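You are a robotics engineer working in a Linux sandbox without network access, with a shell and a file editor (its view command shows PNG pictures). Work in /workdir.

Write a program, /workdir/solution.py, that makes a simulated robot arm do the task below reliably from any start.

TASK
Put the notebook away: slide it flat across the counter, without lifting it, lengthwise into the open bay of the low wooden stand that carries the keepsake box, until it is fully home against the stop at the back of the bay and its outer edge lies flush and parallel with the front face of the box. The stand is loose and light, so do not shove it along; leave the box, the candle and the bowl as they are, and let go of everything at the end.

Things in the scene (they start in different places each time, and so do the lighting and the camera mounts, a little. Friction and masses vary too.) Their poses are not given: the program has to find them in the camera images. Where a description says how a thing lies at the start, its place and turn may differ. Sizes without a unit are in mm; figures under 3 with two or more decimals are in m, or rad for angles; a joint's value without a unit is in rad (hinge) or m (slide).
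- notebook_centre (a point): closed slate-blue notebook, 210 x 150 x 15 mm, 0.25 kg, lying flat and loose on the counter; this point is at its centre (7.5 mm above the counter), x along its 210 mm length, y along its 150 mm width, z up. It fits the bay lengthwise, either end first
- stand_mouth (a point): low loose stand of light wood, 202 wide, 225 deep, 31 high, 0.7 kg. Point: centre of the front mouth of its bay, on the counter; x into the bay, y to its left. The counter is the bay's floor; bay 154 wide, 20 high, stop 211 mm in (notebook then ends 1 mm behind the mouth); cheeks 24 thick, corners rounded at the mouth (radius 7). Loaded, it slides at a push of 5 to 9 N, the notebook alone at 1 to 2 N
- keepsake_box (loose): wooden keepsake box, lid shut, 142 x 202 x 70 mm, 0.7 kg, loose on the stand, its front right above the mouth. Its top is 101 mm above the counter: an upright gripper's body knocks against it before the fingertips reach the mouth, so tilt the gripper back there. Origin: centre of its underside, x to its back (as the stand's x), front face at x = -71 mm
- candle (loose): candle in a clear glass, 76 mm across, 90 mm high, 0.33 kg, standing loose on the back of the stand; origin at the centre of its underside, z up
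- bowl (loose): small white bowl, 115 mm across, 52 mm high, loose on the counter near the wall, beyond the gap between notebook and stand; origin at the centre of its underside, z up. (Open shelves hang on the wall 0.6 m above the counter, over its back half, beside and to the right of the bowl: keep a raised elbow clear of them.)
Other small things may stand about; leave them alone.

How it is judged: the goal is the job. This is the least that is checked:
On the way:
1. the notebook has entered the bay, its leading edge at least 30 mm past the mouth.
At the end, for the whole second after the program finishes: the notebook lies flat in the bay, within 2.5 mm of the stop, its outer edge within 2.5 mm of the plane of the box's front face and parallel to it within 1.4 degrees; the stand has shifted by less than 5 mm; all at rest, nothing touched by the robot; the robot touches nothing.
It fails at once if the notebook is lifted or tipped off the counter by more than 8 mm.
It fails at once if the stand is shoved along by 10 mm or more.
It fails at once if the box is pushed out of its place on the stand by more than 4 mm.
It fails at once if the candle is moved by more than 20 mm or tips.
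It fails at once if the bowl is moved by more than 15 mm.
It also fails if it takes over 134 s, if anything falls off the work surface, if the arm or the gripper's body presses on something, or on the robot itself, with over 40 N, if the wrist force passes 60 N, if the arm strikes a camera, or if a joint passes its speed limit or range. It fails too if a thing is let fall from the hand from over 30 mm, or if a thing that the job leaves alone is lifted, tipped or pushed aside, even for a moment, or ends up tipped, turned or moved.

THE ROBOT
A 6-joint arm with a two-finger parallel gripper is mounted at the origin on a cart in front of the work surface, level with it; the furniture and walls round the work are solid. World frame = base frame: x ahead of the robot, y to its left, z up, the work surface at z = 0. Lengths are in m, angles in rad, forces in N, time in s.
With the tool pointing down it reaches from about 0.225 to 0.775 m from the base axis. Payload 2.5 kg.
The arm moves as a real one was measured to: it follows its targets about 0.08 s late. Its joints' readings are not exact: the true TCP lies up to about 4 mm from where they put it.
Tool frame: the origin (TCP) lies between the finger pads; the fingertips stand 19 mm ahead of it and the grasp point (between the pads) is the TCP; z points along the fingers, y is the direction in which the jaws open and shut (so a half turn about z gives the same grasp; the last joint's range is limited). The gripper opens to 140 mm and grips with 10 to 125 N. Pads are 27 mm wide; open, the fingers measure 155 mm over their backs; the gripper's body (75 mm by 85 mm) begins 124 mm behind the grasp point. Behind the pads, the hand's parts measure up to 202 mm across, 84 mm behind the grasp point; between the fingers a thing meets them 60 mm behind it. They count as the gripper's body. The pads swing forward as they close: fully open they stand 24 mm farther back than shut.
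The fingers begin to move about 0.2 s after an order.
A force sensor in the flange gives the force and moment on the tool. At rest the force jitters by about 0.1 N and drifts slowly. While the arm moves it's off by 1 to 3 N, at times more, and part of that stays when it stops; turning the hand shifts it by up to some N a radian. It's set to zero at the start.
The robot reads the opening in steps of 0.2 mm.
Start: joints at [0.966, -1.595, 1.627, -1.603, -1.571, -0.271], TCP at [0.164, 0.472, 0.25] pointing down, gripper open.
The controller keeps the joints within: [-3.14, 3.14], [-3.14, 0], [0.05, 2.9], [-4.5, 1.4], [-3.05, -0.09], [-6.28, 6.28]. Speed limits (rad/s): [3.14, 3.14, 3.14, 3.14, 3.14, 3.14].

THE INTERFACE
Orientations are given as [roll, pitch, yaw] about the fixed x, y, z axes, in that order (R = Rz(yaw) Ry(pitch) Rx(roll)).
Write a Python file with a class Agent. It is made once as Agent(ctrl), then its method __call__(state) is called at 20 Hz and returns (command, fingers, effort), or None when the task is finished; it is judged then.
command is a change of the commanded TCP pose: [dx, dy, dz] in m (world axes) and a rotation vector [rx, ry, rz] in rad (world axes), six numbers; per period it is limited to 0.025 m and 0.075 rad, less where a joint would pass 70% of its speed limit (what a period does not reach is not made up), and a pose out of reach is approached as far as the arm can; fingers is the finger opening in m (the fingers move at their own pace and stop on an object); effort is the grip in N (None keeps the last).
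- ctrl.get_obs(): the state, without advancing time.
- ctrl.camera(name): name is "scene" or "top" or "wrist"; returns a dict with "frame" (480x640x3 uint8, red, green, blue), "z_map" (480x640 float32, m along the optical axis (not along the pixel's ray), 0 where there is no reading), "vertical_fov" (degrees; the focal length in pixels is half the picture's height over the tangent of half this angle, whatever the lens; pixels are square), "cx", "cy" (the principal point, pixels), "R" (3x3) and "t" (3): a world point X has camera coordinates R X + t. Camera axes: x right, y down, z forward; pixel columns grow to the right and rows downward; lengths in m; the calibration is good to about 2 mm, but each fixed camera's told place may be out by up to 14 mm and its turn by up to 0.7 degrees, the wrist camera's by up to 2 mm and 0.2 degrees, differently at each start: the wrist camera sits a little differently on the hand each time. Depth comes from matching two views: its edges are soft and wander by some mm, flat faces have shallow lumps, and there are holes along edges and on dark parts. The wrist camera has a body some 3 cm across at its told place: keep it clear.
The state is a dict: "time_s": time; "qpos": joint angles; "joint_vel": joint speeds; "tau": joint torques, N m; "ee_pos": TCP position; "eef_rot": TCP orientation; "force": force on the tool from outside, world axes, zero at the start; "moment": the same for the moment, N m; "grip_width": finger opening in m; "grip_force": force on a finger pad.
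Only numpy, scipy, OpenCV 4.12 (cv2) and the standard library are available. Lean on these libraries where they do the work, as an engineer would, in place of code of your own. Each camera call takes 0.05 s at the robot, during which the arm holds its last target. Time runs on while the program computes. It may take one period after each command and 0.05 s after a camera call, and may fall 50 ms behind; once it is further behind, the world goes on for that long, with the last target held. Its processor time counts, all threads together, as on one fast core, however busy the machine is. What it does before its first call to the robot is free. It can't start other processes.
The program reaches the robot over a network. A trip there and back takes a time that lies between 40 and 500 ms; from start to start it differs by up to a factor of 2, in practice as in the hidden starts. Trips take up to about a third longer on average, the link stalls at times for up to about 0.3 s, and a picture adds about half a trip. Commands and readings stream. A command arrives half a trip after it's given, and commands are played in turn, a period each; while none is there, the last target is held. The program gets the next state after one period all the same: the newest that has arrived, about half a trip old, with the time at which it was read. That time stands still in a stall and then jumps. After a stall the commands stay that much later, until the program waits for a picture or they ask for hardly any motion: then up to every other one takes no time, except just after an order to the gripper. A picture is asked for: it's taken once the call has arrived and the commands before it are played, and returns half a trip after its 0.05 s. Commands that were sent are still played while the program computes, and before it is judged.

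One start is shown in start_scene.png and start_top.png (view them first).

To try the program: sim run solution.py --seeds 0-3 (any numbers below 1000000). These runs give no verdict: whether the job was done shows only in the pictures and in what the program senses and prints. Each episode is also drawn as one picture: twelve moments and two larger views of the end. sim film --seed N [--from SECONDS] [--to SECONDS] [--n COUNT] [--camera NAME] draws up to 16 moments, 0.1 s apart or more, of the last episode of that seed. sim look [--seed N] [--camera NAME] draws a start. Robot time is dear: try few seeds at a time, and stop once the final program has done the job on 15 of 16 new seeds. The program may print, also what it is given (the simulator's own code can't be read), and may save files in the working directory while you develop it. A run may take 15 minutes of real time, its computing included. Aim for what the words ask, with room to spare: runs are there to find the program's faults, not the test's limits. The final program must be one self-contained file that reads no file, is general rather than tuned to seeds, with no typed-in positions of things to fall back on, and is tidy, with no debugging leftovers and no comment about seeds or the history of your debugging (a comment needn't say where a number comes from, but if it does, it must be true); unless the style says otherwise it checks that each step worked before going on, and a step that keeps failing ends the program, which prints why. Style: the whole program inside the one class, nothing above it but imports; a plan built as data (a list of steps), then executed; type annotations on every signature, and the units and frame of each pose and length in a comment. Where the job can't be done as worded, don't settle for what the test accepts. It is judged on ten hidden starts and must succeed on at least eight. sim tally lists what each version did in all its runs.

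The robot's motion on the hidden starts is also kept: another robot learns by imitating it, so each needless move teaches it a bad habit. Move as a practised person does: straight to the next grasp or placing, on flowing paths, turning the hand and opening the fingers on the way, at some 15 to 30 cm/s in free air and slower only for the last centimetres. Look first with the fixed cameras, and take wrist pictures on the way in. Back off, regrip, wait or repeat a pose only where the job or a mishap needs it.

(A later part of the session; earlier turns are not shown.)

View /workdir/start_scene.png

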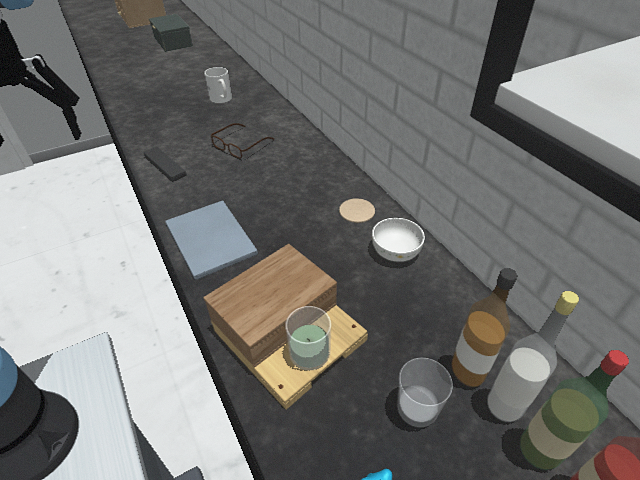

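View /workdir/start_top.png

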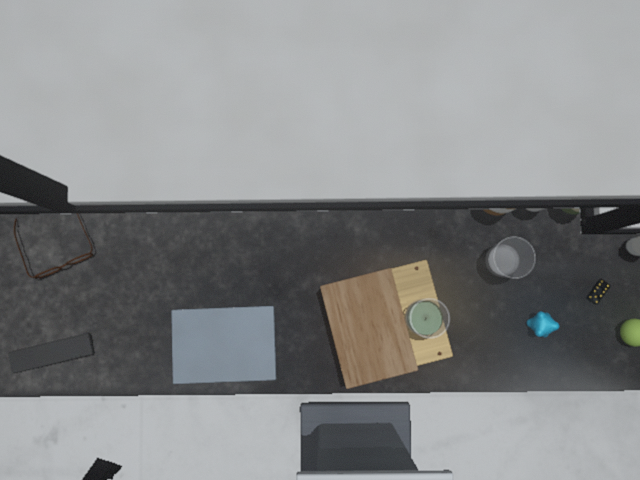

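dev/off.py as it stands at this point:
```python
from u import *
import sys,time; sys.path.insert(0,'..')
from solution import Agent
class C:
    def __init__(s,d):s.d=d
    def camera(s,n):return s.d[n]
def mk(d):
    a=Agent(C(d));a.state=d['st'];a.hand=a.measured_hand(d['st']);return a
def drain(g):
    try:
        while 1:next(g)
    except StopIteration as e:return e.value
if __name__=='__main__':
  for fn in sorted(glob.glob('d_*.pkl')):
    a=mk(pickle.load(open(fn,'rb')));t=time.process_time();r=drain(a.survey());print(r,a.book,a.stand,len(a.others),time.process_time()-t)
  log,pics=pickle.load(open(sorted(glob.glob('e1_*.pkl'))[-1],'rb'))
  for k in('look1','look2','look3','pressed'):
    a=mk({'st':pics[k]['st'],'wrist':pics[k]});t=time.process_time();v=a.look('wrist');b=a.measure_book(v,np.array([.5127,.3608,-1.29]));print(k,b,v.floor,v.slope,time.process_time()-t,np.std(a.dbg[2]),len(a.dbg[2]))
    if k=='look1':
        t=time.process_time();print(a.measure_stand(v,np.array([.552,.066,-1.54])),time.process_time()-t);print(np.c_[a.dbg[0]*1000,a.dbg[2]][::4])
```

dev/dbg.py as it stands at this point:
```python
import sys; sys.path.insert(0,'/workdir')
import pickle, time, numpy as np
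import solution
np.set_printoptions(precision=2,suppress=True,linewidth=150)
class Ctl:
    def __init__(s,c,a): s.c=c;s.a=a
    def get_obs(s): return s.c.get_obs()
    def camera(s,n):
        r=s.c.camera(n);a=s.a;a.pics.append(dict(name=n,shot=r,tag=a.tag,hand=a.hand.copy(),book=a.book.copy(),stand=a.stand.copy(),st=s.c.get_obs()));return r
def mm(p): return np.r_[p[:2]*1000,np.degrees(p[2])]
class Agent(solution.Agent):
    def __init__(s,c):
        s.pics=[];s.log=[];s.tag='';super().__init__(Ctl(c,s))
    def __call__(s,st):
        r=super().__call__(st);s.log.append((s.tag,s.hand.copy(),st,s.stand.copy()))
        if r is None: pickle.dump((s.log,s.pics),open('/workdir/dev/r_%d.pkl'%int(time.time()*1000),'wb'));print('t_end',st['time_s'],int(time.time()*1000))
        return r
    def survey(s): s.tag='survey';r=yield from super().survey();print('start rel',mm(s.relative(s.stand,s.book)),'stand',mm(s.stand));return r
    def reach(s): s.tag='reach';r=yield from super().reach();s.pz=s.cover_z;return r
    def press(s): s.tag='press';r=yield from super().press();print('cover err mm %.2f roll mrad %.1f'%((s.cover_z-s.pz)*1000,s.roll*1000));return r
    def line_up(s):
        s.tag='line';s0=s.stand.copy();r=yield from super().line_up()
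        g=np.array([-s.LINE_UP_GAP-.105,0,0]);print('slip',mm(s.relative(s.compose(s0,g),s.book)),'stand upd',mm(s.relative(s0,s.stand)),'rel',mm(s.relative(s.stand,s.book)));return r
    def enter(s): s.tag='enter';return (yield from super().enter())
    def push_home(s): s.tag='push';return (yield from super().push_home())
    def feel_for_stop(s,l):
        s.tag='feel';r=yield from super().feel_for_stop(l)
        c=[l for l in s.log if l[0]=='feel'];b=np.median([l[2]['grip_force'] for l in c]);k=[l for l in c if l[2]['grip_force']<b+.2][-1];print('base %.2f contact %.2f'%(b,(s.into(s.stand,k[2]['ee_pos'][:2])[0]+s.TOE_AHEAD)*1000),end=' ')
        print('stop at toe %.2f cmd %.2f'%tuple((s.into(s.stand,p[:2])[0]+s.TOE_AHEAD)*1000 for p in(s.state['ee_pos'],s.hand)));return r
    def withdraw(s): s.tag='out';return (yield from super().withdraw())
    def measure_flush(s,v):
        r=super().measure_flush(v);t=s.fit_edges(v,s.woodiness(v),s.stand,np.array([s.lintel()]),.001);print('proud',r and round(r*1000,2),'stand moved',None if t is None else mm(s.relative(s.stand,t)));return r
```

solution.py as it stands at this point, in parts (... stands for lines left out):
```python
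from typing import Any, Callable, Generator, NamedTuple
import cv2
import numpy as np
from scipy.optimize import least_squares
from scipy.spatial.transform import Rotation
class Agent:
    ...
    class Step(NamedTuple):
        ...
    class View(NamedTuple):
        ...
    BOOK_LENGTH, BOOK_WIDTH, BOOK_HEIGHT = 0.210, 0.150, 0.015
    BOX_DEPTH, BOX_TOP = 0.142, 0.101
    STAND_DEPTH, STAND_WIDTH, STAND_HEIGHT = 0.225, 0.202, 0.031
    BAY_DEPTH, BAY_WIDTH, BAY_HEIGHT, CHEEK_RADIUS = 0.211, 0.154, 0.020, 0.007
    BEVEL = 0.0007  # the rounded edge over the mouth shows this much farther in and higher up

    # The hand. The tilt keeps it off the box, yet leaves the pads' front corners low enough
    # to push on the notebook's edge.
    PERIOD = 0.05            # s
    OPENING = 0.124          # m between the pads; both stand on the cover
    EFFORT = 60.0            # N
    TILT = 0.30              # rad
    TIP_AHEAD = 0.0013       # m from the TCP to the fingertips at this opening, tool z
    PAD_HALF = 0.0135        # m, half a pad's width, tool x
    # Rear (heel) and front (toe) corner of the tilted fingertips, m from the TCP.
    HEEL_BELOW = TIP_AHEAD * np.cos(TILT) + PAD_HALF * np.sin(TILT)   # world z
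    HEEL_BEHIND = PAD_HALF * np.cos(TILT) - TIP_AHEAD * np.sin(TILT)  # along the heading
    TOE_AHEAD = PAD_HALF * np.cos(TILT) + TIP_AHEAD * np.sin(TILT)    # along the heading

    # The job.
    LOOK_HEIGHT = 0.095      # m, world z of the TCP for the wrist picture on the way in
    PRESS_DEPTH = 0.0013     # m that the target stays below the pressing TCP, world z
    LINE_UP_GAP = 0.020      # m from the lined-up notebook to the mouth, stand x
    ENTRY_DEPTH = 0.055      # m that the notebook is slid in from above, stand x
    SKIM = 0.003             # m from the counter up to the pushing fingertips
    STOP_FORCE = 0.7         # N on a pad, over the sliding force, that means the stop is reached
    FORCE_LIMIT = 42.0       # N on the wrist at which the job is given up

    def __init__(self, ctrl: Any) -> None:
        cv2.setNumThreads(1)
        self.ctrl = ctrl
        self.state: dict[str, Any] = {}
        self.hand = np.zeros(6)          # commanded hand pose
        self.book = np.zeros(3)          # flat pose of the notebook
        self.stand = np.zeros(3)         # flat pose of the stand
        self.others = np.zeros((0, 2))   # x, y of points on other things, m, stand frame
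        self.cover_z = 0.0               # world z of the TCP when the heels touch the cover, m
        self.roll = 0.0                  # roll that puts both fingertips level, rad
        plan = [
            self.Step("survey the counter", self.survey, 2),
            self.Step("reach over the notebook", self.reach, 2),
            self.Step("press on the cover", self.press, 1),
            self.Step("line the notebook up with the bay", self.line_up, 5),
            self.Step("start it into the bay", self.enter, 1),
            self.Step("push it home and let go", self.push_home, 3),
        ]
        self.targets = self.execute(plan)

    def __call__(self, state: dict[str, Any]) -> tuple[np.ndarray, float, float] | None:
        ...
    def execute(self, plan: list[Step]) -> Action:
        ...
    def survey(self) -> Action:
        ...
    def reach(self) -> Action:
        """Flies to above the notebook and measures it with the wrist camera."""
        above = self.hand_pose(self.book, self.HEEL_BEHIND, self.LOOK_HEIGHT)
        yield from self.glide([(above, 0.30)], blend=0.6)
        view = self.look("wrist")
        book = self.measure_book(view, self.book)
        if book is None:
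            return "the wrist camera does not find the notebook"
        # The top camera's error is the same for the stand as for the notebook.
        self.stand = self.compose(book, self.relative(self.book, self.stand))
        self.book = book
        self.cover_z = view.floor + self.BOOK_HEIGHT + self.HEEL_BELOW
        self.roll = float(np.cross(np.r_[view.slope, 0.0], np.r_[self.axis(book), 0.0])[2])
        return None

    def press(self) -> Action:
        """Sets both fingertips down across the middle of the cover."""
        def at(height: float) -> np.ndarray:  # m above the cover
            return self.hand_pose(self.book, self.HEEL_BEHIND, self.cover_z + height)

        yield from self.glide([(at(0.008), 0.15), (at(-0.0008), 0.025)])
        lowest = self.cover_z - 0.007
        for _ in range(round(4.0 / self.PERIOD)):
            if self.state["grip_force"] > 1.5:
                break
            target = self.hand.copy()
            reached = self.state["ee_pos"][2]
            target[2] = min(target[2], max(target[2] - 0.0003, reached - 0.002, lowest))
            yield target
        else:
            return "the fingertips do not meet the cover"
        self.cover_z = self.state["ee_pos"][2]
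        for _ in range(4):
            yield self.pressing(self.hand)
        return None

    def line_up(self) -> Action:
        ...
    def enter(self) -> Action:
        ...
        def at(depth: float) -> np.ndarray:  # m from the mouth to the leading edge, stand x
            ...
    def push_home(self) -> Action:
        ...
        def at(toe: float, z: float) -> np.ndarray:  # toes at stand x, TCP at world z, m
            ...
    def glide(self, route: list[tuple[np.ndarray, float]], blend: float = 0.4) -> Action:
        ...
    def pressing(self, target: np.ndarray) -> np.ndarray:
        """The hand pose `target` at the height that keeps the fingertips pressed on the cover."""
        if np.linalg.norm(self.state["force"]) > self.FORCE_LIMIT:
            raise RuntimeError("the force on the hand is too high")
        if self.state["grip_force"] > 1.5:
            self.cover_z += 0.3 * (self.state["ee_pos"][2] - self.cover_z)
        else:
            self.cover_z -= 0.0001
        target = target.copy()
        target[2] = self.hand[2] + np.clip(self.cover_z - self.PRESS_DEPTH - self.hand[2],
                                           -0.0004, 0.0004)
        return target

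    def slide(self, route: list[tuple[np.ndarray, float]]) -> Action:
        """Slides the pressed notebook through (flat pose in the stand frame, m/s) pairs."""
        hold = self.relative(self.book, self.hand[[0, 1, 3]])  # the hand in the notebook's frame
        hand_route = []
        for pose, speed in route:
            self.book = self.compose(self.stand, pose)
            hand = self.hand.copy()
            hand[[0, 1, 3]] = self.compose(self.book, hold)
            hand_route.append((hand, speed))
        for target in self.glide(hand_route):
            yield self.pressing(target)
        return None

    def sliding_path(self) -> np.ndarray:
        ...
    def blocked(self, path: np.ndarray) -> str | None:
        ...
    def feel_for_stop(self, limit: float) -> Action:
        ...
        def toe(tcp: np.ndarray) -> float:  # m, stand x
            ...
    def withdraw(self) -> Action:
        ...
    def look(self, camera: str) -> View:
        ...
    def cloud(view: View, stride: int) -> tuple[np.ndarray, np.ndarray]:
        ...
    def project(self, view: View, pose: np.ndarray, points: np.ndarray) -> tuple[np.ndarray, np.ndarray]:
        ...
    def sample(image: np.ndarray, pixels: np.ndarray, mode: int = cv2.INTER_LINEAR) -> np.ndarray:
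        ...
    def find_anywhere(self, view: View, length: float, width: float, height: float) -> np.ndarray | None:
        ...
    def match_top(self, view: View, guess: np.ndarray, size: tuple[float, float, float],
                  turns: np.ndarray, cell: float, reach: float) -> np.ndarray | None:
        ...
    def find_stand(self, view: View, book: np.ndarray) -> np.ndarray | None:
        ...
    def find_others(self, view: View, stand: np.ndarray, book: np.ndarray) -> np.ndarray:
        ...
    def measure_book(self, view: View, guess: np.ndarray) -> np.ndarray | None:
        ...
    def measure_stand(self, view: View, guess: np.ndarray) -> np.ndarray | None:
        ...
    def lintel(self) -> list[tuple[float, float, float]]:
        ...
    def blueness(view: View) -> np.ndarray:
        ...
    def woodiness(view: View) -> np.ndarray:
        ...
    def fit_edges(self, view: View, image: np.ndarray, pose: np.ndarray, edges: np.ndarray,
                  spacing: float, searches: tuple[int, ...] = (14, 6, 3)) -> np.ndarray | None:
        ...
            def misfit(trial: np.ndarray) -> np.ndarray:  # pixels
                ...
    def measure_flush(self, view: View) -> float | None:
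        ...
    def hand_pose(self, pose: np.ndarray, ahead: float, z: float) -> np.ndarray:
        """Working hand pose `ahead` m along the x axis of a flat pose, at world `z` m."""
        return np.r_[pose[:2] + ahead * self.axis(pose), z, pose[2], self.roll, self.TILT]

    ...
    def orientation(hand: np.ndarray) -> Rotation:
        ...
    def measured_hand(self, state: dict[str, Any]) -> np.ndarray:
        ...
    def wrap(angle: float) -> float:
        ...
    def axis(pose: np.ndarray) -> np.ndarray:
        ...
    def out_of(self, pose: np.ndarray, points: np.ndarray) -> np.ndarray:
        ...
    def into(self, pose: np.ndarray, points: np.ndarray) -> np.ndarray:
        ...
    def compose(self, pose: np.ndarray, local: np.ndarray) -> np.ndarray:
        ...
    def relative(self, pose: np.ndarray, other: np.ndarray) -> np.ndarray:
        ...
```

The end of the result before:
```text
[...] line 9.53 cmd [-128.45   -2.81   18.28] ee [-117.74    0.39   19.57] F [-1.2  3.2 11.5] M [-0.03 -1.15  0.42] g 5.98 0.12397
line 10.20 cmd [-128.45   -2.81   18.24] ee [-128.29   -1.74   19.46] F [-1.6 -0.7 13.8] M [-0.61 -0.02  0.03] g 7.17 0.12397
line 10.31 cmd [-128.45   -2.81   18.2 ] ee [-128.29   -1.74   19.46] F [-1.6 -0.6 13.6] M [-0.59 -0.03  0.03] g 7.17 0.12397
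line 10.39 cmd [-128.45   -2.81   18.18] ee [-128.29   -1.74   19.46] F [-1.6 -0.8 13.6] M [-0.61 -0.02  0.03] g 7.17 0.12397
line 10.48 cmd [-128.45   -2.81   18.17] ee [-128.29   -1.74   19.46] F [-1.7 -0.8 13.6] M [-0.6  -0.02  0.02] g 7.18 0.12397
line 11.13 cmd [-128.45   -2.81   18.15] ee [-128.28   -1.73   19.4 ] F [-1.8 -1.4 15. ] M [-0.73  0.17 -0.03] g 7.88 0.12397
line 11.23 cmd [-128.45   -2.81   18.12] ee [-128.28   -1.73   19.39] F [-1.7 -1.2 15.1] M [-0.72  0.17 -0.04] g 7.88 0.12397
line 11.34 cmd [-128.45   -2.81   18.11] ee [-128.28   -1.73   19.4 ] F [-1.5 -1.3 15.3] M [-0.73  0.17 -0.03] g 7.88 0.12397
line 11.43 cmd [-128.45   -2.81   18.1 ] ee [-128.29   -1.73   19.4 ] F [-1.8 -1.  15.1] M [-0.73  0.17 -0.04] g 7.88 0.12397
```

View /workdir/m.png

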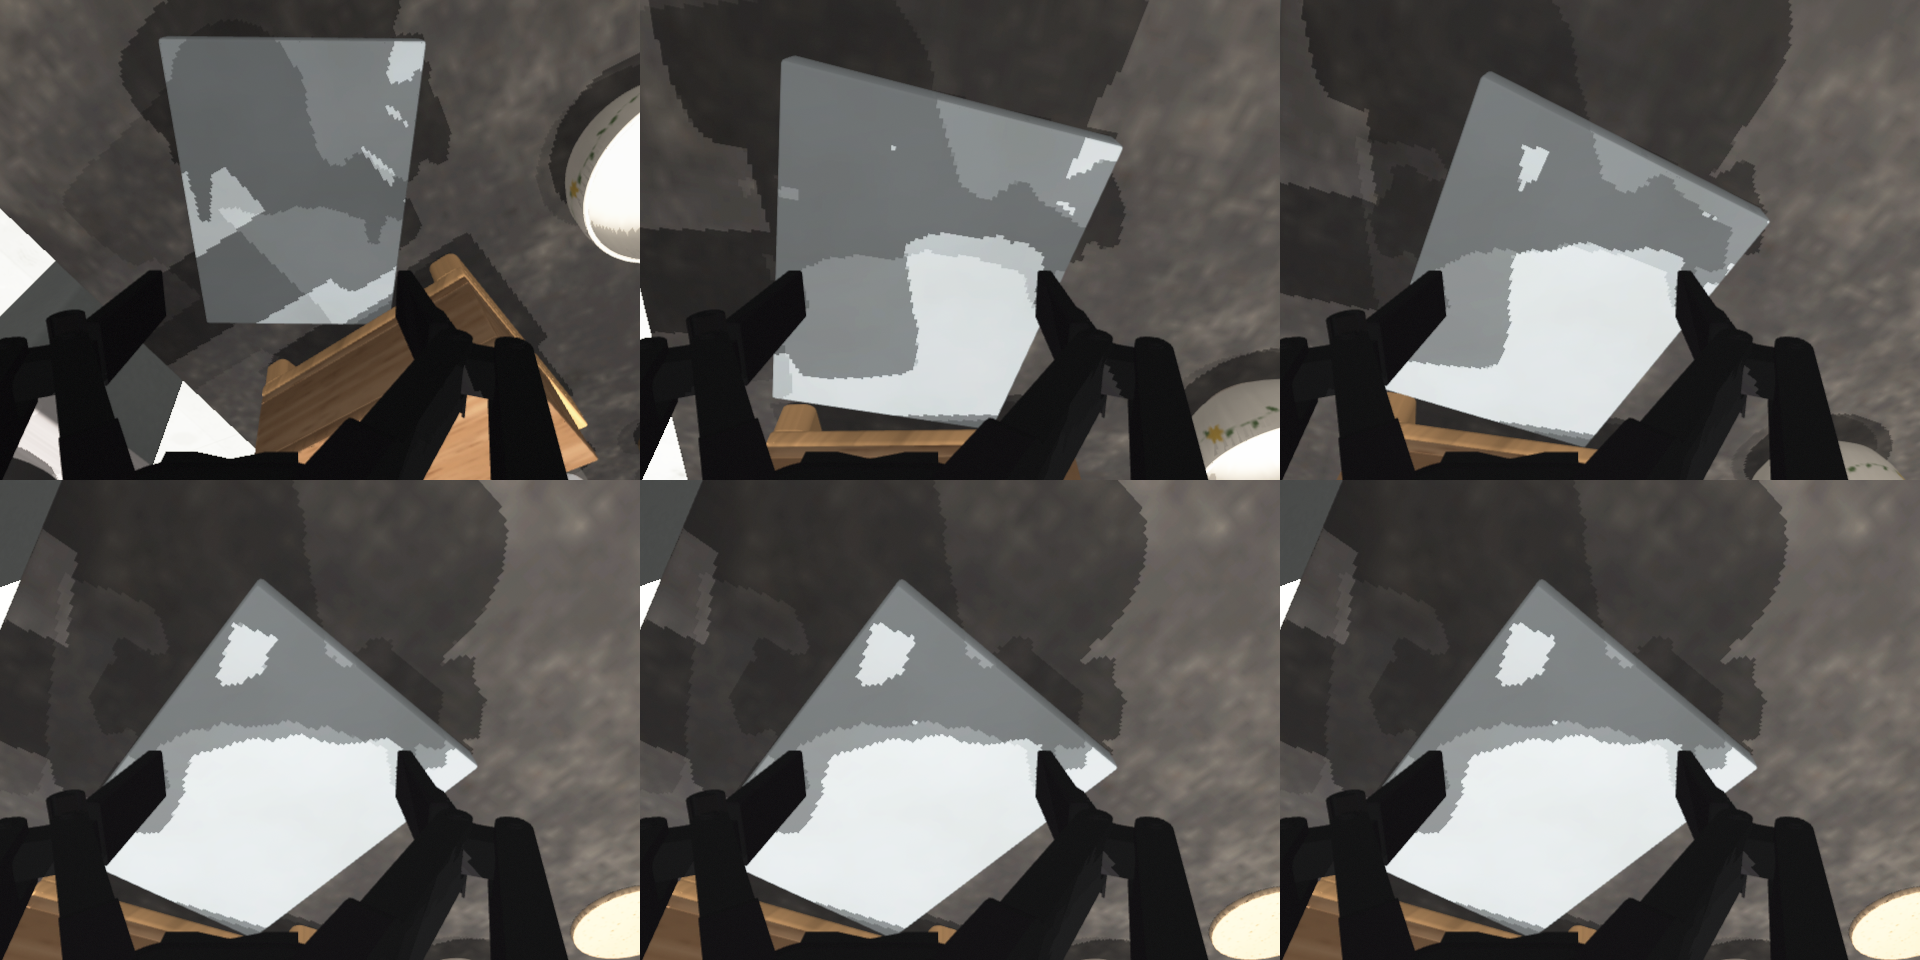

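```bash
cd /workdir/dev; cat > v4.py <<'E'
from off import *
np.set_printoptions(precision=2,suppress=True,linewidth=170)
def an(fn,L=None,show=True):
    log,pics=pickle.load(open(fn,'rb'))
    idx=[i for i,l in enumerate(log) if l[0]=='press' and l[2]['grip_force']==0]
    if not idx:return
    idx=idx[-5:];rows=[]
    R0=Ro.from_euler('xyz',log[idx[-1]][2]['eef_rot']).as_matrix()
    F0=np.mean([log[i][2]['force'] for i in idx],0);M0=np.mean([log[i][2]['moment'] for i in idx],0)
    for tag,h,st,_ in log[idx[-1]+1:]:
        if tag not in('press','line','enter'):continue
        R=Ro.from_euler('xyz',st['eef_rot']).as_matrix();hd=Agent(None).measured_hand(st)[3];H=Ro.from_euler('z',hd).as_matrix()
        rows.append(np.r_[st['time_s'],H.T@(st['force']-F0),H.T@(st['moment']-M0),st['grip_force']])
    r=np.array(rows);t=.3
    # heel relative to sensor: ahead L sin t - .0129, below L cos t + .004
    A=np.c_[-np.cos(t)*r[:,1]-np.sin(t)*r[:,3],np.ones(len(r))];b=r[:,5]-(-.004*r[:,1]+.0129*r[:,3])
    print(fn,'L',np.linalg.lstsq(A,b,rcond=None)[0].round(3).tolist())
    if L:
        ax,hz=L*np.sin(t)-.0129,-L*np.cos(t)-.004
        for q in r[::3]:
            F=q[1:4];M=q[4:7]-np.cross([ax,0,hz],F);N=2*q[7]
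            nl,nr=N/2+M[0]/.1315,N/2-M[0]/.1315;xl,xr=F[0]/2-M[2]/.1315,F[0]/2+M[2]/.1315
            print('%.2f'%q[0],F,M,'N',np.array([nl,nr]),'Tx',np.array([xl,xr]),'mu %.2f'%(np.hypot(*F[:2])/(N+2.45)))
if __name__=='__main__':
    fs=sorted(glob.glob('r_*.pkl'))
    if len(sys.argv)==1:
        for f in fs:an(f)
    else:
        for k in sys.argv[2:]:an(fs[int(k)],float(sys.argv[1]))
E
python3 v4.py
```

```text
r_1799215427520.pkl L [0.277, -0.166]
r_1799215528869.pkl L [0.314, -0.084]
r_1799215550900.pkl L [0.3, 0.002]
```

```bash
cd /workdir/dev; python3 v4.py 0.3 0 1 2
```

```text
r_1799215427520.pkl L [0.277, -0.166]
5.33 [-0.43 -0.82  3.92] [ 0.12 -0.1  -0.02] N [2.91 1.11] Tx [-0.04 -0.39] mu 0.14
5.48 [-0.32 -2.53  6.87] [ 0.07 -0.16 -0.06] N [3.87 2.8 ] Tx [ 0.26 -0.59] mu 0.28
5.64 [-0.24 -2.49  6.58] [ 0.06 -0.15 -0.06] N [3.69 2.78] Tx [ 0.32 -0.56] mu 0.28
5.79 [ 0.07 -3.13  8.46] [ 0.08 -0.03 -0.06] N [4.61 3.4 ] Tx [ 0.48 -0.41] mu 0.30
5.94 [-0.31 -4.89 12.02] [ 0.01 -0.22 -0.08] N [6.15 5.96] Tx [ 0.46 -0.77] mu 0.34
6.08 [-2.67 -4.48 12.36] [-0.04 -0.26 -0.05] N [5.96 6.58] Tx [-0.98 -1.69] mu 0.35
6.23 [-5.01  0.24  9.41] [ 0.1  -0.06  0.04] N [5.42 3.91] Tx [-2.81 -2.19] mu 0.43
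6.38 [-5.17  1.76  9.82] [-0.32 -0.11 -0.07] N [2.62 7.53] Tx [-2.08 -3.09] mu 0.43
6.53 [-4.71  0.34 10.53] [0.06 0.08 0.04] N [5.9  5.05] Tx [-2.62 -2.09] mu 0.35
6.69 [-5.82  2.72 11.63] [-0.67 -0.12 -0.15] N [ 0.58 10.81] Tx [-1.78 -4.04] mu 0.46
6.83 [-5.59  1.45 11.7 ] [-0.33 -0.05 -0.07] N [3.37 8.32] Tx [-2.29 -3.29] mu 0.41
6.98 [-6.42  1.17 12.31] [-0.3  -0.23 -0.05] N [3.8  8.34] Tx [-2.79 -3.62] mu 0.45
7.12 [-6.96  0.85 13.83] [-0.25 -0.25 -0.04] N [4.38 8.23] Tx [-3.21 -3.75] mu 0.47
7.27 [-7.49  0.92 12.98] [-0.28 -0.45 -0.06] N [4.37 8.64] Tx [-3.29 -4.2 ] mu 0.49
7.43 [-7.02  1.42 13.31] [-0.48 -0.3  -0.09] N [ 3.07 10.35] Tx [-2.85 -4.17] mu 0.45
8.27 [-7.66  1.74 15.06] [-0.63 -0.35 -0.14] N [ 2.64 12.28] Tx [-2.77 -4.89] mu 0.45
8.43 [-7.35  1.91 14.9 ] [-0.68 -0.28 -0.15] N [ 2.28 12.63] Tx [-2.51 -4.84] mu 0.44
8.57 [-7.54  1.86 15.12] [-0.67 -0.31 -0.15] N [ 2.37 12.56] Tx [-2.62 -4.92] mu 0.45
8.72 [-7.7   2.55 15.14] [-0.68 -0.23 -0.15] N [ 2.21 12.52] Tx [-2.7 -5. ] mu 0.47
8.87 [-7.98  2.64 14.16] [-0.55 -0.4  -0.12] N [ 3.06 11.38] Tx [-3.09 -4.89] mu 0.50
9.02 [-7.09  2.29 14.75] [-0.46 -0.16 -0.09] N [ 3.78 10.72] Tx [-2.89 -4.2 ] mu 0.44
9.18 [-7.5   2.82 14.91] [-0.61 -0.25 -0.13] N [ 2.62 11.96] Tx [-2.8 -4.7] mu 0.47
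9.32 [-7.89  2.87 15.  ] [-0.72 -0.33 -0.18] N [ 1.91 12.87] Tx [-2.59 -5.3 ] mu 0.49
9.45 [-7.73  2.15 15.03] [-0.59 -0.27 -0.16] N [ 3.   11.95] Tx [-2.63 -5.1 ] mu 0.46
9.62 [-7.88  3.14 15.07] [-0.9  -0.28 -0.22] N [ 0.41 14.16] Tx [-2.25 -5.63] mu 0.50
9.78 [-8.01  2.1  14.76] [-0.63 -0.3  -0.15] N [ 2.55 12.14] Tx [-2.84 -5.18] mu 0.48
r_1799215528869.pkl L [0.314, -0.084]
5.10 [ 0.26 -0.34  0.01] [0.11 0.08 0.02] N [ 0.85 -0.8 ] Tx [-0.06  0.32] mu 0.17
5.27 [ 0.67 -1.61  6.01] [-0.15 -0.11 -0.01] N [1.93 4.16] Tx [0.39 0.28] mu 0.20
5.42 [ 0.95 -1.51  5.59] [-0.17 -0.05 -0.01] N [1.67 4.19] Tx [0.55 0.4 ] mu 0.21
5.57 [ 1.76 -3.42 13.74] [-0.35 -0.11 -0.04] N [4.08 9.43] Tx [1.15 0.61] mu 0.24
5.72 [ 2.58 -4.54 16.27] [-0.36 -0.08 -0.06] N [ 5.37 10.89] Tx [1.73 0.84] mu 0.28
5.87 [ 3.85  0.81 15.02] [-0.52 -0.13 -0.3 ] N [ 3.45 11.29] Tx [ 4.2  -0.35] mu 0.23
6.02 [ 2.21  5.68 12.35] [-0.71 -0.16 -0.05] N [ 1.14 11.96] Tx [1.52 0.69] mu 0.39
6.17 [ 1.93  5.04 15.55] [-0.58  0.02  0.02] N [ 2.75 11.55] Tx [0.8  1.13] mu 0.32
6.31 [-1.72  5.   14.81] [-0.66  0.02 -0.12] N [ 2.04 12.06] Tx [ 0.06 -1.78] mu 0.32
6.47 [-5.03  2.28 15.75] [-0.84  0.15 -0.39] N [ 1.38 14.14] Tx [ 0.43 -5.46] mu 0.31
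6.62 [-6.07  0.67 16.65] [-0.64  0.12 -0.36] N [ 3.38 13.1 ] Tx [-0.28 -5.79] mu 0.32
6.77 [-7.06  1.9  17.52] [-1.11  0.03 -0.45] N [ 0.04 16.96] Tx [-0.13 -6.93] mu 0.38
6.92 [-6.63  2.   17.95] [-1.04  0.17 -0.39] N [ 0.77 16.54] Tx [-0.34 -6.29] mu 0.35
7.63 [-5.92  4.34 17.25] [-1.1  -0.14 -0.27] N [ 0.11 16.79] Tx [-0.88 -5.04] mu 0.38
7.76 [-5.96  4.38 17.54] [-1.1  -0.13 -0.28] N [ 0.07 16.84] Tx [-0.87 -5.09] mu 0.38
7.94 [-5.53  4.85 16.76] [-1.08 -0.01 -0.3 ] N [ 0.02 16.42] Tx [-0.5  -5.03] mu 0.39
8.08 [-3.09  4.88 15.02] [-0.84 -0.07 -0.12] N [ 0.92 13.63] Tx [-0.66 -2.44] mu 0.34
8.23 [-1.17  5.43 14.49] [-0.93 -0.03 -0.02] N [-0.22 13.93] Tx [-0.42 -0.75] mu 0.34
8.93 [-1.36  4.34 13.56] [-0.75 -0.26  0.06] N [ 0.99 12.43] Tx [-1.14 -0.22] mu 0.29
9.08 [-1.38  4.32 13.61] [-0.75 -0.26  0.05] N [ 1.03 12.4 ] Tx [-1.1  -0.28] mu 0.29
9.23 [-1.57  4.19 13.76] [-0.71 -0.31  0.07] N [ 1.29 12.11] Tx [-1.29 -0.28] mu 0.28
9.36 [-1.11  4.15 13.15] [-0.58 -0.1   0.07] N [ 1.98 10.8 ] Tx [-1.07 -0.04] mu 0.28
9.53 [-0.62  3.81 12.37] [-0.63 -0.16  0.12] N [ 1.16 10.79] Tx [-1.26  0.64] mu 0.27
10.24 [-1.91  0.61 14.44] [-1.09 -0.19 -0.03] N [-1.12 15.46] Tx [-0.76 -1.16] mu 0.12
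10.39 [-2.15  0.52 14.42] [-1.07 -0.26 -0.02] N [-1.   15.35] Tx [-0.93 -1.22] mu 0.13
10.55 [-2.24  0.65 14.49] [-1.12 -0.28 -0.03] N [-1.3 15.7] Tx [-0.91 -1.34] mu 0.14
11.23 [-2.41  0.2  15.95] [-1.2  -0.19 -0.06] N [-1.22 16.97] Tx [-0.72 -1.68] mu 0.13
11.38 [-2.45  0.4  15.76] [-1.27 -0.21 -0.07] N [-1.79 17.54] Tx [-0.72 -1.74] mu 0.14
r_1799215550900.pkl L [0.3, 0.002]
4.79 [0.13 0.09 0.46] [ 0.    0.02 -0.01] N [0.33 0.32] Tx [ 0.16 -0.03] mu 0.05
4.93 [ 0.49 -0.23  1.51] [-0.09  0.09 -0.04] N [0.21 1.51] Tx [ 0.53 -0.04] mu 0.13
5.09 [ 0.17 -1.51  4.15] [ 0.02 -0.   -0.03] N [2.34 2.01] Tx [ 0.32 -0.15] mu 0.22
5.24 [ 0.3  -4.45 12.16] [-0.21  0.01 -0.09] N [4.53 7.66] Tx [ 0.87 -0.57] mu 0.30
5.38 [ 0.53 -6.72 16.47] [-0.27  0.01 -0.11] N [ 6.34 10.49] Tx [ 1.12 -0.59] mu 0.35
5.54 [ 0.76 -4.81 12.01] [-0.24  0.06 -0.11] N [4.35 8.01] Tx [ 1.18 -0.42] mu 0.33
5.69 [-0.18 -2.88 12.98] [-0.3   0.1  -0.14] N [4.47 9.05] Tx [ 0.95 -1.14] mu 0.18
5.83 [-1.05  5.13  9.85] [-0.33  0.19 -0.02] N [2.59 7.64] Tx [-0.35 -0.71] mu 0.41
5.99 [-1.06  4.19 10.04] [-0.16  0.11  0.03] N [3.83 6.22] Tx [-0.77 -0.28] mu 0.35
6.13 [-1.53  4.94  9.2 ] [-0.44 -0.13 -0.06] N [1.52 8.27] Tx [-0.31 -1.23] mu 0.42
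6.28 [-1.91  4.38  9.5 ] [-0.34 -0.23 -0.01] N [2.26 7.37] Tx [-0.88 -1.03] mu 0.40
6.44 [-1.13  5.39 10.32] [-0.63  0.04 -0.08] N [0.11 9.63] Tx [ 0.07 -1.21] mu 0.45
6.59 [-0.5   4.47  9.78] [-0.37  0.15 -0.  ] N [2.1  7.79] Tx [-0.25 -0.25] mu 0.36
6.74 [-1.48  5.59 10.12] [-0.71 -0.15 -0.09] N [-0.34 10.42] Tx [-0.04 -1.44] mu 0.46
6.89 [-0.78  4.51  9.39] [-0.4  -0.04 -0.01] N [2.14 8.21] Tx [-0.33 -0.45] mu 0.36
7.04 [-1.24  5.76  9.52] [-0.76 -0.2  -0.09] N [-0.44 11.05] Tx [ 0.04 -1.27] mu 0.45
7.19 [ 0.53  5.41 10.68] [-0.67  0.35 -0.04] N [ 0.36 10.56] Tx [ 0.57 -0.04] mu 0.41
7.81 [-1.02  5.81 11.99] [-0.77 -0.06 -0.06] N [ 0.53 12.17] Tx [-0.03 -0.99] mu 0.39
7.97 [-0.95  5.7  11.83] [-0.73 -0.05 -0.06] N [ 0.81 11.93] Tx [-0.04 -0.92] mu 0.38
8.12 [-1.99  5.66 12.7 ] [-0.73 -0.03 -0.08] N [ 1.12 12.24] Tx [-0.38 -1.62] mu 0.38
8.26 [-6.31  3.15 15.99] [-0.84 -0.04 -0.09] N [ 1.94 14.77] Tx [-2.44 -3.86] mu 0.37
8.41 [-6.38  1.51 18.08] [-0.72  0.14 -0.02] N [ 3.42 14.39] Tx [-3.01 -3.37] mu 0.32
8.57 [-6.65  2.19 17.51] [-1.03  0.04 -0.11] N [ 1.38 17.  ] Tx [-2.5  -4.15] mu 0.34
8.72 [-7.18  0.91 19.89] [-1.01  0.17 -0.1 ] N [ 2.39 17.69] Tx [-2.86 -4.32] mu 0.32
8.87 [-8.03 -0.07 20.63] [-0.93  0.03 -0.07] N [ 3.51 17.65] Tx [-3.46 -4.57] mu 0.34
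8.99 [-8.18  0.65 21.01] [-1.19  0.07 -0.13] N [ 1.69 19.81] Tx [-3.07 -5.12] mu 0.34
9.17 [-8.19  1.19 22.03] [-1.39  0.13 -0.19] N [ 0.44 21.64] Tx [-2.67 -5.52] mu 0.34
```

```bash
cd /workdir/dev; cat > v5.py <<'E'
from off import *
np.set_printoptions(precision=3,suppress=True,linewidth=170)
a=Agent(None)
for fn in sorted(glob.glob('r_*.pkl')):
    log,pics=pickle.load(open(fn,'rb'))
    idx=[i for i,l in enumerate(log) if l[0]=='press' and l[2]['grip_force']==0]
    if not idx:continue
    idx=idx[-5:];rows=[]
    F0=np.mean([log[i][2]['force'] for i in idx],0);M0=np.mean([log[i][2]['moment'] for i in idx],0)
    for tag,h,st,_ in log[idx[-1]+1:]:
        if tag not in('press','line','enter') or st['grip_force']<2:continue
        m=a.measured_hand(st);H=Ro.from_euler('z',m[3]).as_matrix();F=H.T@(st['force']-F0);M=H.T@(st['moment']-M0);L=.31
        Mc=M-np.cross([L*np.sin(.3)-.0129,0,-L*np.cos(.3)-.004],F)
        rows.append(np.r_[(m[4]-h[4])*1000,F,Mc[0],M[0],st['grip_force']*2,st['time_s']])
    r=np.array(rows);print(fn,'roll cmd',log[-1][1][4]*1000)
    print(r[::6])
    for p in pics:
        if p['name']=='wrist':
            b=Agent(C({'wrist':p['shot']}));b.hand=p['hand'];v=b.look('wrist');print('  slope hand frame',b.into(np.r_[0,0,p['hand'][3]],v.slope)*1000,v.floor*1000)
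E
python3 v5.py
```

```text
r_1799215427520.pkl roll cmd 3.662573963765204
[[-0.172 -0.429 -0.822  3.917  0.126 -0.121  4.019  5.333]
 [-0.824 -0.244 -2.494  6.584  0.084 -0.665  6.472  5.642]
 [-1.247 -0.308 -4.89  12.022  0.059 -1.408 12.106  5.942]
 [-2.627 -5.006  0.241  9.412  0.097  0.169  9.335  6.233]
 [-2.885 -4.705  0.335 10.527  0.053  0.153 10.949  6.525]
 [-2.99  -5.587  1.453 11.702 -0.339  0.097 11.688  6.833]
 [-3.05  -6.962  0.852 13.827 -0.261 -0.005 12.608  7.125]
 [-3.107 -7.022  1.417 13.31  -0.492 -0.067 13.424  7.433]
 [-3.314 -7.346  1.91  14.897 -0.699 -0.126 14.917  8.425]
 [-3.459 -7.703  2.547 15.144 -0.702  0.062 14.73   8.717]
 [-3.652 -7.092  2.293 14.753 -0.478  0.21  14.504  9.017]
 [-3.599 -7.89   2.865 14.997 -0.748  0.112 14.78   9.325]
 [-3.39  -7.88   3.14  15.065 -0.934  0.009 14.576  9.625]]
  slope hand frame [ 8.136 -3.58 ] 0.09262412100279066
  slope hand frame [ 8.511 -4.468] 0.27802671830037246
  slope hand frame [ 7.554 -4.921] -0.07406345738214005
r_1799215528869.pkl roll cmd -3.793808147519356
[[-0.186  0.592 -1.574  5.668 -0.101 -0.573  5.977  5.217]
 [-0.389  1.101 -2.28   9.457 -0.255 -0.939  9.451  5.508]
 [-0.987  2.726 -3.232 16.297 -0.408 -1.378 16.11   5.817]
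 [-3.467  2.172  5.063 13.264 -0.615  0.904 14.038  6.1  ]
 [-3.824 -4.444  2.468 15.923 -0.645  0.096 14.949  6.417]
 [-3.746 -7.587  2.121 17.625 -1.176 -0.54  16.845  6.717]
 [-4.646 -5.848  4.348 17.47  -1.132  0.173 16.902  7.583]
 [-4.672 -5.975  4.251 17.287 -1.087  0.189 16.896  7.883]
 [-4.556 -2.595  4.904 14.529 -0.824  0.648 13.948  8.183]
 [-4.173 -1.457  4.279 13.776 -0.784  0.5   13.423  9.033]
 [-4.199 -1.302  4.479 13.193 -0.755  0.589 12.909  9.333]
 [-2.578 -2.11   0.568 14.641 -1.093 -0.923 14.334 10.2  ]
 [-2.586 -2.265  0.6   14.448 -1.096 -0.916 14.351 10.483]
 [-2.618 -2.291  0.047 16.12  -1.161 -1.146 15.754 11.342]]
  slope hand frame [4.845 3.76 ] 0.08741808578082134
  slope hand frame [ 5.538 -1.656] -0.13058018134411448
  slope hand frame [ 4.528 -3.39 ] -0.16122536916838268
  slope hand frame [ 3.185 -4.313] -0.28467198850395925
  slope hand frame [ 3.85  -4.207] -0.29689997926667583
  slope hand frame [ 3.631 -4.32 ] -0.3106804045546065
r_1799215550900.pkl roll cmd 1.9586740677942893
[[-0.398  0.17  -1.51   4.152  0.036 -0.417  4.359  5.092]
 [-1.469  0.529 -6.72  16.467 -0.209 -2.226 16.837  5.383]
 [-1.712 -0.185 -2.876 12.979 -0.274 -1.137 13.514  5.692]
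 [-3.86  -1.056  4.189 10.042 -0.198  1.06  10.047  5.992]
 [-3.634 -1.909  4.376  9.504 -0.377  0.936  9.628  6.283]
 [-3.615 -0.499  4.473  9.785 -0.417  0.926  9.894  6.592]
 [-3.66  -0.779  4.512  9.389 -0.442  0.913 10.352  6.892]
 [-3.723  0.531  5.413 10.677 -0.722  0.903 10.917  7.192]
 [-4.142 -0.952  5.705 11.826 -0.786  0.926 12.734  7.967]
 [-4.067 -6.308  3.15  15.993 -0.873  0.072 16.706  8.258]
 [-3.767 -6.651  2.186 17.509 -1.048 -0.392 18.374  8.567]
 [-3.66  -8.03  -0.074 20.625 -0.929 -0.951 21.165  8.867]
 [-3.708 -8.185  1.191 22.031 -1.405 -1.048 22.084  9.167]]
  slope hand frame [ 6.578 -2.015] 0.8336449820432432
  slope hand frame [ 5.813 -5.449] 0.34219345639968357
  slope hand frame [ 5.535 -5.361] 0.14722081052735275
```

```bash
cd /workdir; python3 - <<'E'
s=open('solution.py').read()
def rep(a,b):
    global s
    assert s.count(a)==1,a
    s=s.replace(a,b)
rep('''
    # The job.
''','''    SENSOR_BEHIND = 0.31     # m, tool z, from the fingertips to where the moment is taken
    SAG = 0.00015            # m per N and m of reach that the arm yields upwards
    TWIST = 0.00017          # rad per N that this yielding turns the hand
    ROLL_STIFFNESS = 200.0   # N m per rad of the two fingertips on the cover

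    # The job.
''')
rep("    PRESS_DEPTH = 0.0013     # m that the target stays below the pressing TCP, world z\n","    PRESS_FORCE = 20.0       # N on the cover, both fingertips together\n")
rep("FORCE_LIMIT = 42.0 ","FORCE_LIMIT = 48.0 ")
rep('''        self.roll = 0.0                  # roll that puts both fingertips level, rad
''','''        self.slope = np.zeros(2)         # dz/dx, dz/dy of the counter as the joints read it
        self.trim = 0.0                  # roll, on top of that slope, that loads both tips alike, rad
        self.tare = np.zeros(6)          # force (N) and moment (N m) read out of contact, world
''')
rep('''        self.roll = float(np.cross(np.r_[view.slope, 0.0], np.r_[self.axis(book), 0.0])[2])
''','''        self.slope = view.slope
''')
rep('''        lowest = self.cover_z - 0.007
        for _ in range(round(4.0 / self.PERIOD)):
            if self.state["grip_force"] > 1.5:
                break
''','''        lowest = self.cover_z - 0.007
        for _ in range(round(4.0 / self.PERIOD)):
            if self.state["grip_force"] > 1.5:
                break
            if self.state["grip_force"] < 0.05:
                self.tare += 0.5 * (self.wrench() - self.tare)
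''')
rep('''        yield from self.glide([(at(0.008), 0.15)''','''        self.tare = self.wrench()
        yield from self.glide([(at(0.008), 0.15)''')
rep("for _ in range(4):\n            yield self.pressing","for _ in range(5):\n            yield self.pressing")
i=s.index('        """The hand pose `target` at the height');j=s.index('    def slide(')
s=s[:i]+'''        """The hand pose `target`, its height and roll set to press both fingertips alike.

        The cover's height and the level roll are taken from each reading by itself, so it does
        not matter that the readings come late.
        """
        force, moment = np.split(self.wrench() - self.tare, 2)
        if np.linalg.norm(force) > self.FORCE_LIMIT:
            raise RuntimeError("the force on the hand is too high")
        read = self.measured_hand(self.state)
        if self.state["grip_force"] > 1.5:
            tips = self.orientation(read).apply([self.PAD_HALF, 0.0, self.SENSOR_BEHIND])
            lean = (moment - np.cross(tips, force))[:2] @ self.axis(read[self.FLAT])  # N m
            level = read[4] - lean / self.ROLL_STIFFNESS
            self.trim += 0.2 * (level - self.level_roll(read[3]) - self.trim)
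            self.cover_z += 0.3 * (read[2] - self.cover_z)
        else:
            self.cover_z -= 0.0001
        outward = np.sin(np.arctan2(target[1], target[0]) - target[3])  # left jaw, from the base
        z = self.cover_z - self.PRESS_FORCE * self.SAG * np.hypot(*target[:2])
        roll = self.level_roll(target[3]) + self.trim + self.PRESS_FORCE * self.TWIST * outward
        target = target.copy()
        target[2] = self.hand[2] + np.clip(z - self.hand[2], -0.0004, 0.0004)
        target[4] = self.hand[4] + np.clip(roll - self.hand[4], -0.001, 0.001)
        return target

    def wrench(self) -> np.ndarray:
        """Force (N) and moment (N m) on the hand as last read, world."""
        return np.r_[self.state["force"], self.state["moment"]]

'''+s[j:]
s=s.replace("[[0, 1, 3]]","[self.FLAT]")
rep("    PERIOD = 0.05 ","    FLAT = [0, 1, 3]         # the part of a hand pose that is its flat pose\n    PERIOD = 0.05 ")
rep('''        return np.r_[pose[:2] + ahead * self.axis(pose), z, pose[2], self.roll, self.TILT]
''','''        roll = self.level_roll(pose[2]) + self.trim
        return np.r_[pose[:2] + ahead * self.axis(pose), z, pose[2], roll, self.TILT]

    def level_roll(self, heading: float) -> float:
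        """Roll that follows the counter's slope at a world `heading`, both in rad."""
        return float(self.slope @ [np.sin(heading), -np.cos(heading)])
''')
open('solution.py','w').write(s)
s=open('dev/dbg.py').read()
rep("s.roll*1000","s.trim*1000")
rep("'rel',mm(s.relative(s.stand,s.book)))","'rel',mm(s.relative(s.stand,s.book)),'trim %.1f'%(s.trim*1000))")
open('dev/dbg.py','w').write(s)
E
sim run dev/dbg.py --seeds 43; cd dev; python3 v4.py .31 -1
```

```text
seed 43: ran (17.97 s, 0.12 s of it while the program computed)
  peaks (forces smoothed over 0.04 s; joint_speed as a share of its limit): {'wrist_N': 23.24, 'joint_speed': 0.21}
  printed:
    start rel [-109.14   37.53  -40.95] stand [485.61  42.55 -78.31]
    cover err mm -0.47 roll mrad 0.6
    slip [ 0.32  2.02 -0.41] stand upd [-0.28 -2.52 -0.09] rel [-124.41    4.34   -0.32] trim 2.0
    base 0.45 contact 2.18 stop at toe 2.51 cmd 3.96
    proud -1.87 stand moved [0.57 0.   0.04]
    Done: the notebook is home.
    t_end 15.9083 1799215837560
seed 43 drawn, picture: /workdir/pics/film_12_43.png
1 run
r_1799215837534.pkl L [0.306, -0.074]
5.10 [ 0.26 -0.34  0.01] [0.11 0.08 0.03] N [ 0.87 -0.82] Tx [-0.07  0.32] mu 0.17
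5.27 [ 0.67 -1.61  6.01] [-0.13 -0.08 -0.  ] N [2.04 4.04] Tx [0.36 0.32] mu 0.20
5.42 [ 0.95 -1.51  5.59] [-0.15 -0.02 -0.01] N [1.78 4.08] Tx [0.51 0.43] mu 0.21
5.57 [ 1.77 -3.57 14.22] [-0.29 -0.05 -0.02] N [4.8  9.18] Tx [1.06 0.71] mu 0.24
5.72 [ 3.21 -6.27 18.89] [-0.02  0.03 -0.05] N [9.37 9.61] Tx [2.02 1.19] mu 0.33
5.87 [ 3.69 -4.43 18.94] [-0.1  -0.07 -0.25] N [ 8.58 10.12] Tx [ 3.75 -0.06] mu 0.27
6.02 [ 3.75  5.26 14.36] [-0.43 -0.1  -0.21] N [ 4.26 10.87] Tx [3.46 0.29] mu 0.37
6.17 [ 3.87  4.6  17.85] [-0.22  0.09 -0.16] N [6.6  9.99] Tx [3.16 0.71] mu 0.32
6.31 [ 2.47  3.87 17.3 ] [-0.14 -0.01 -0.24] N [7.21 9.4 ] Tx [ 3.04 -0.57] mu 0.24
6.47 [-1.61  2.79 16.58] [-0.17  0.09 -0.39] N [6.87 9.45] Tx [ 2.13 -3.74] mu 0.17
6.62 [-3.69  1.08 16.9 ] [ 0.07  0.09 -0.33] N [8.89 7.84] Tx [ 0.64 -4.33] mu 0.20
6.77 [-4.72  2.32 17.38] [-0.41 -0.01 -0.41] N [ 5.29 11.57] Tx [ 0.73 -5.46] mu 0.27
6.92 [-4.33  2.09 17.26] [-0.31  0.12 -0.36] N [ 5.92 10.67] Tx [ 0.54 -4.88] mu 0.25
7.62 [-0.62  2.15 16.77] [-0.31 -0.22 -0.37] N [ 5.67 10.4 ] Tx [ 2.5  -3.12] mu 0.12
7.74 [-0.45  2.1  16.69] [-0.29 -0.17 -0.37] N [ 5.83 10.24] Tx [ 2.58 -3.03] mu 0.12
7.92 [-0.36  1.77 16.55] [-0.2  -0.11 -0.35] N [6.6  9.57] Tx [ 2.49 -2.84] mu 0.10
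8.07 [-5.97  3.   17.51] [-0.29 -0.07 -0.25] N [ 6.09 10.54] Tx [-1.11 -4.86] mu 0.35
8.22 [-8.14  1.56 18.29] [-0.28 -0.11  0.02] N [ 6.74 11.04] Tx [-4.23 -3.91] mu 0.41
8.35 [-8.5   0.56 17.87] [-0.1  -0.21  0.07] N [7.99 9.51] Tx [-4.77 -3.72] mu 0.43
8.52 [-8.88 -0.33 19.28] [-0.19 -0.11  0.04] N [ 8.12 10.99] Tx [-4.73 -4.15] mu 0.41
8.66 [-9.63 -1.69 20.96] [-0.03 -0.13  0.09] N [ 9.81 10.31] Tx [-5.48 -4.15] mu 0.43
8.82 [-9.25 -1.44 21.03] [-0.15  0.06  0.06] N [ 9.17 11.44] Tx [-5.06 -4.19] mu 0.41
8.97 [-8.73 -0.77 20.67] [-0.36  0.12  0.03] N [ 7.26 12.78] Tx [-4.57 -4.16] mu 0.39
```

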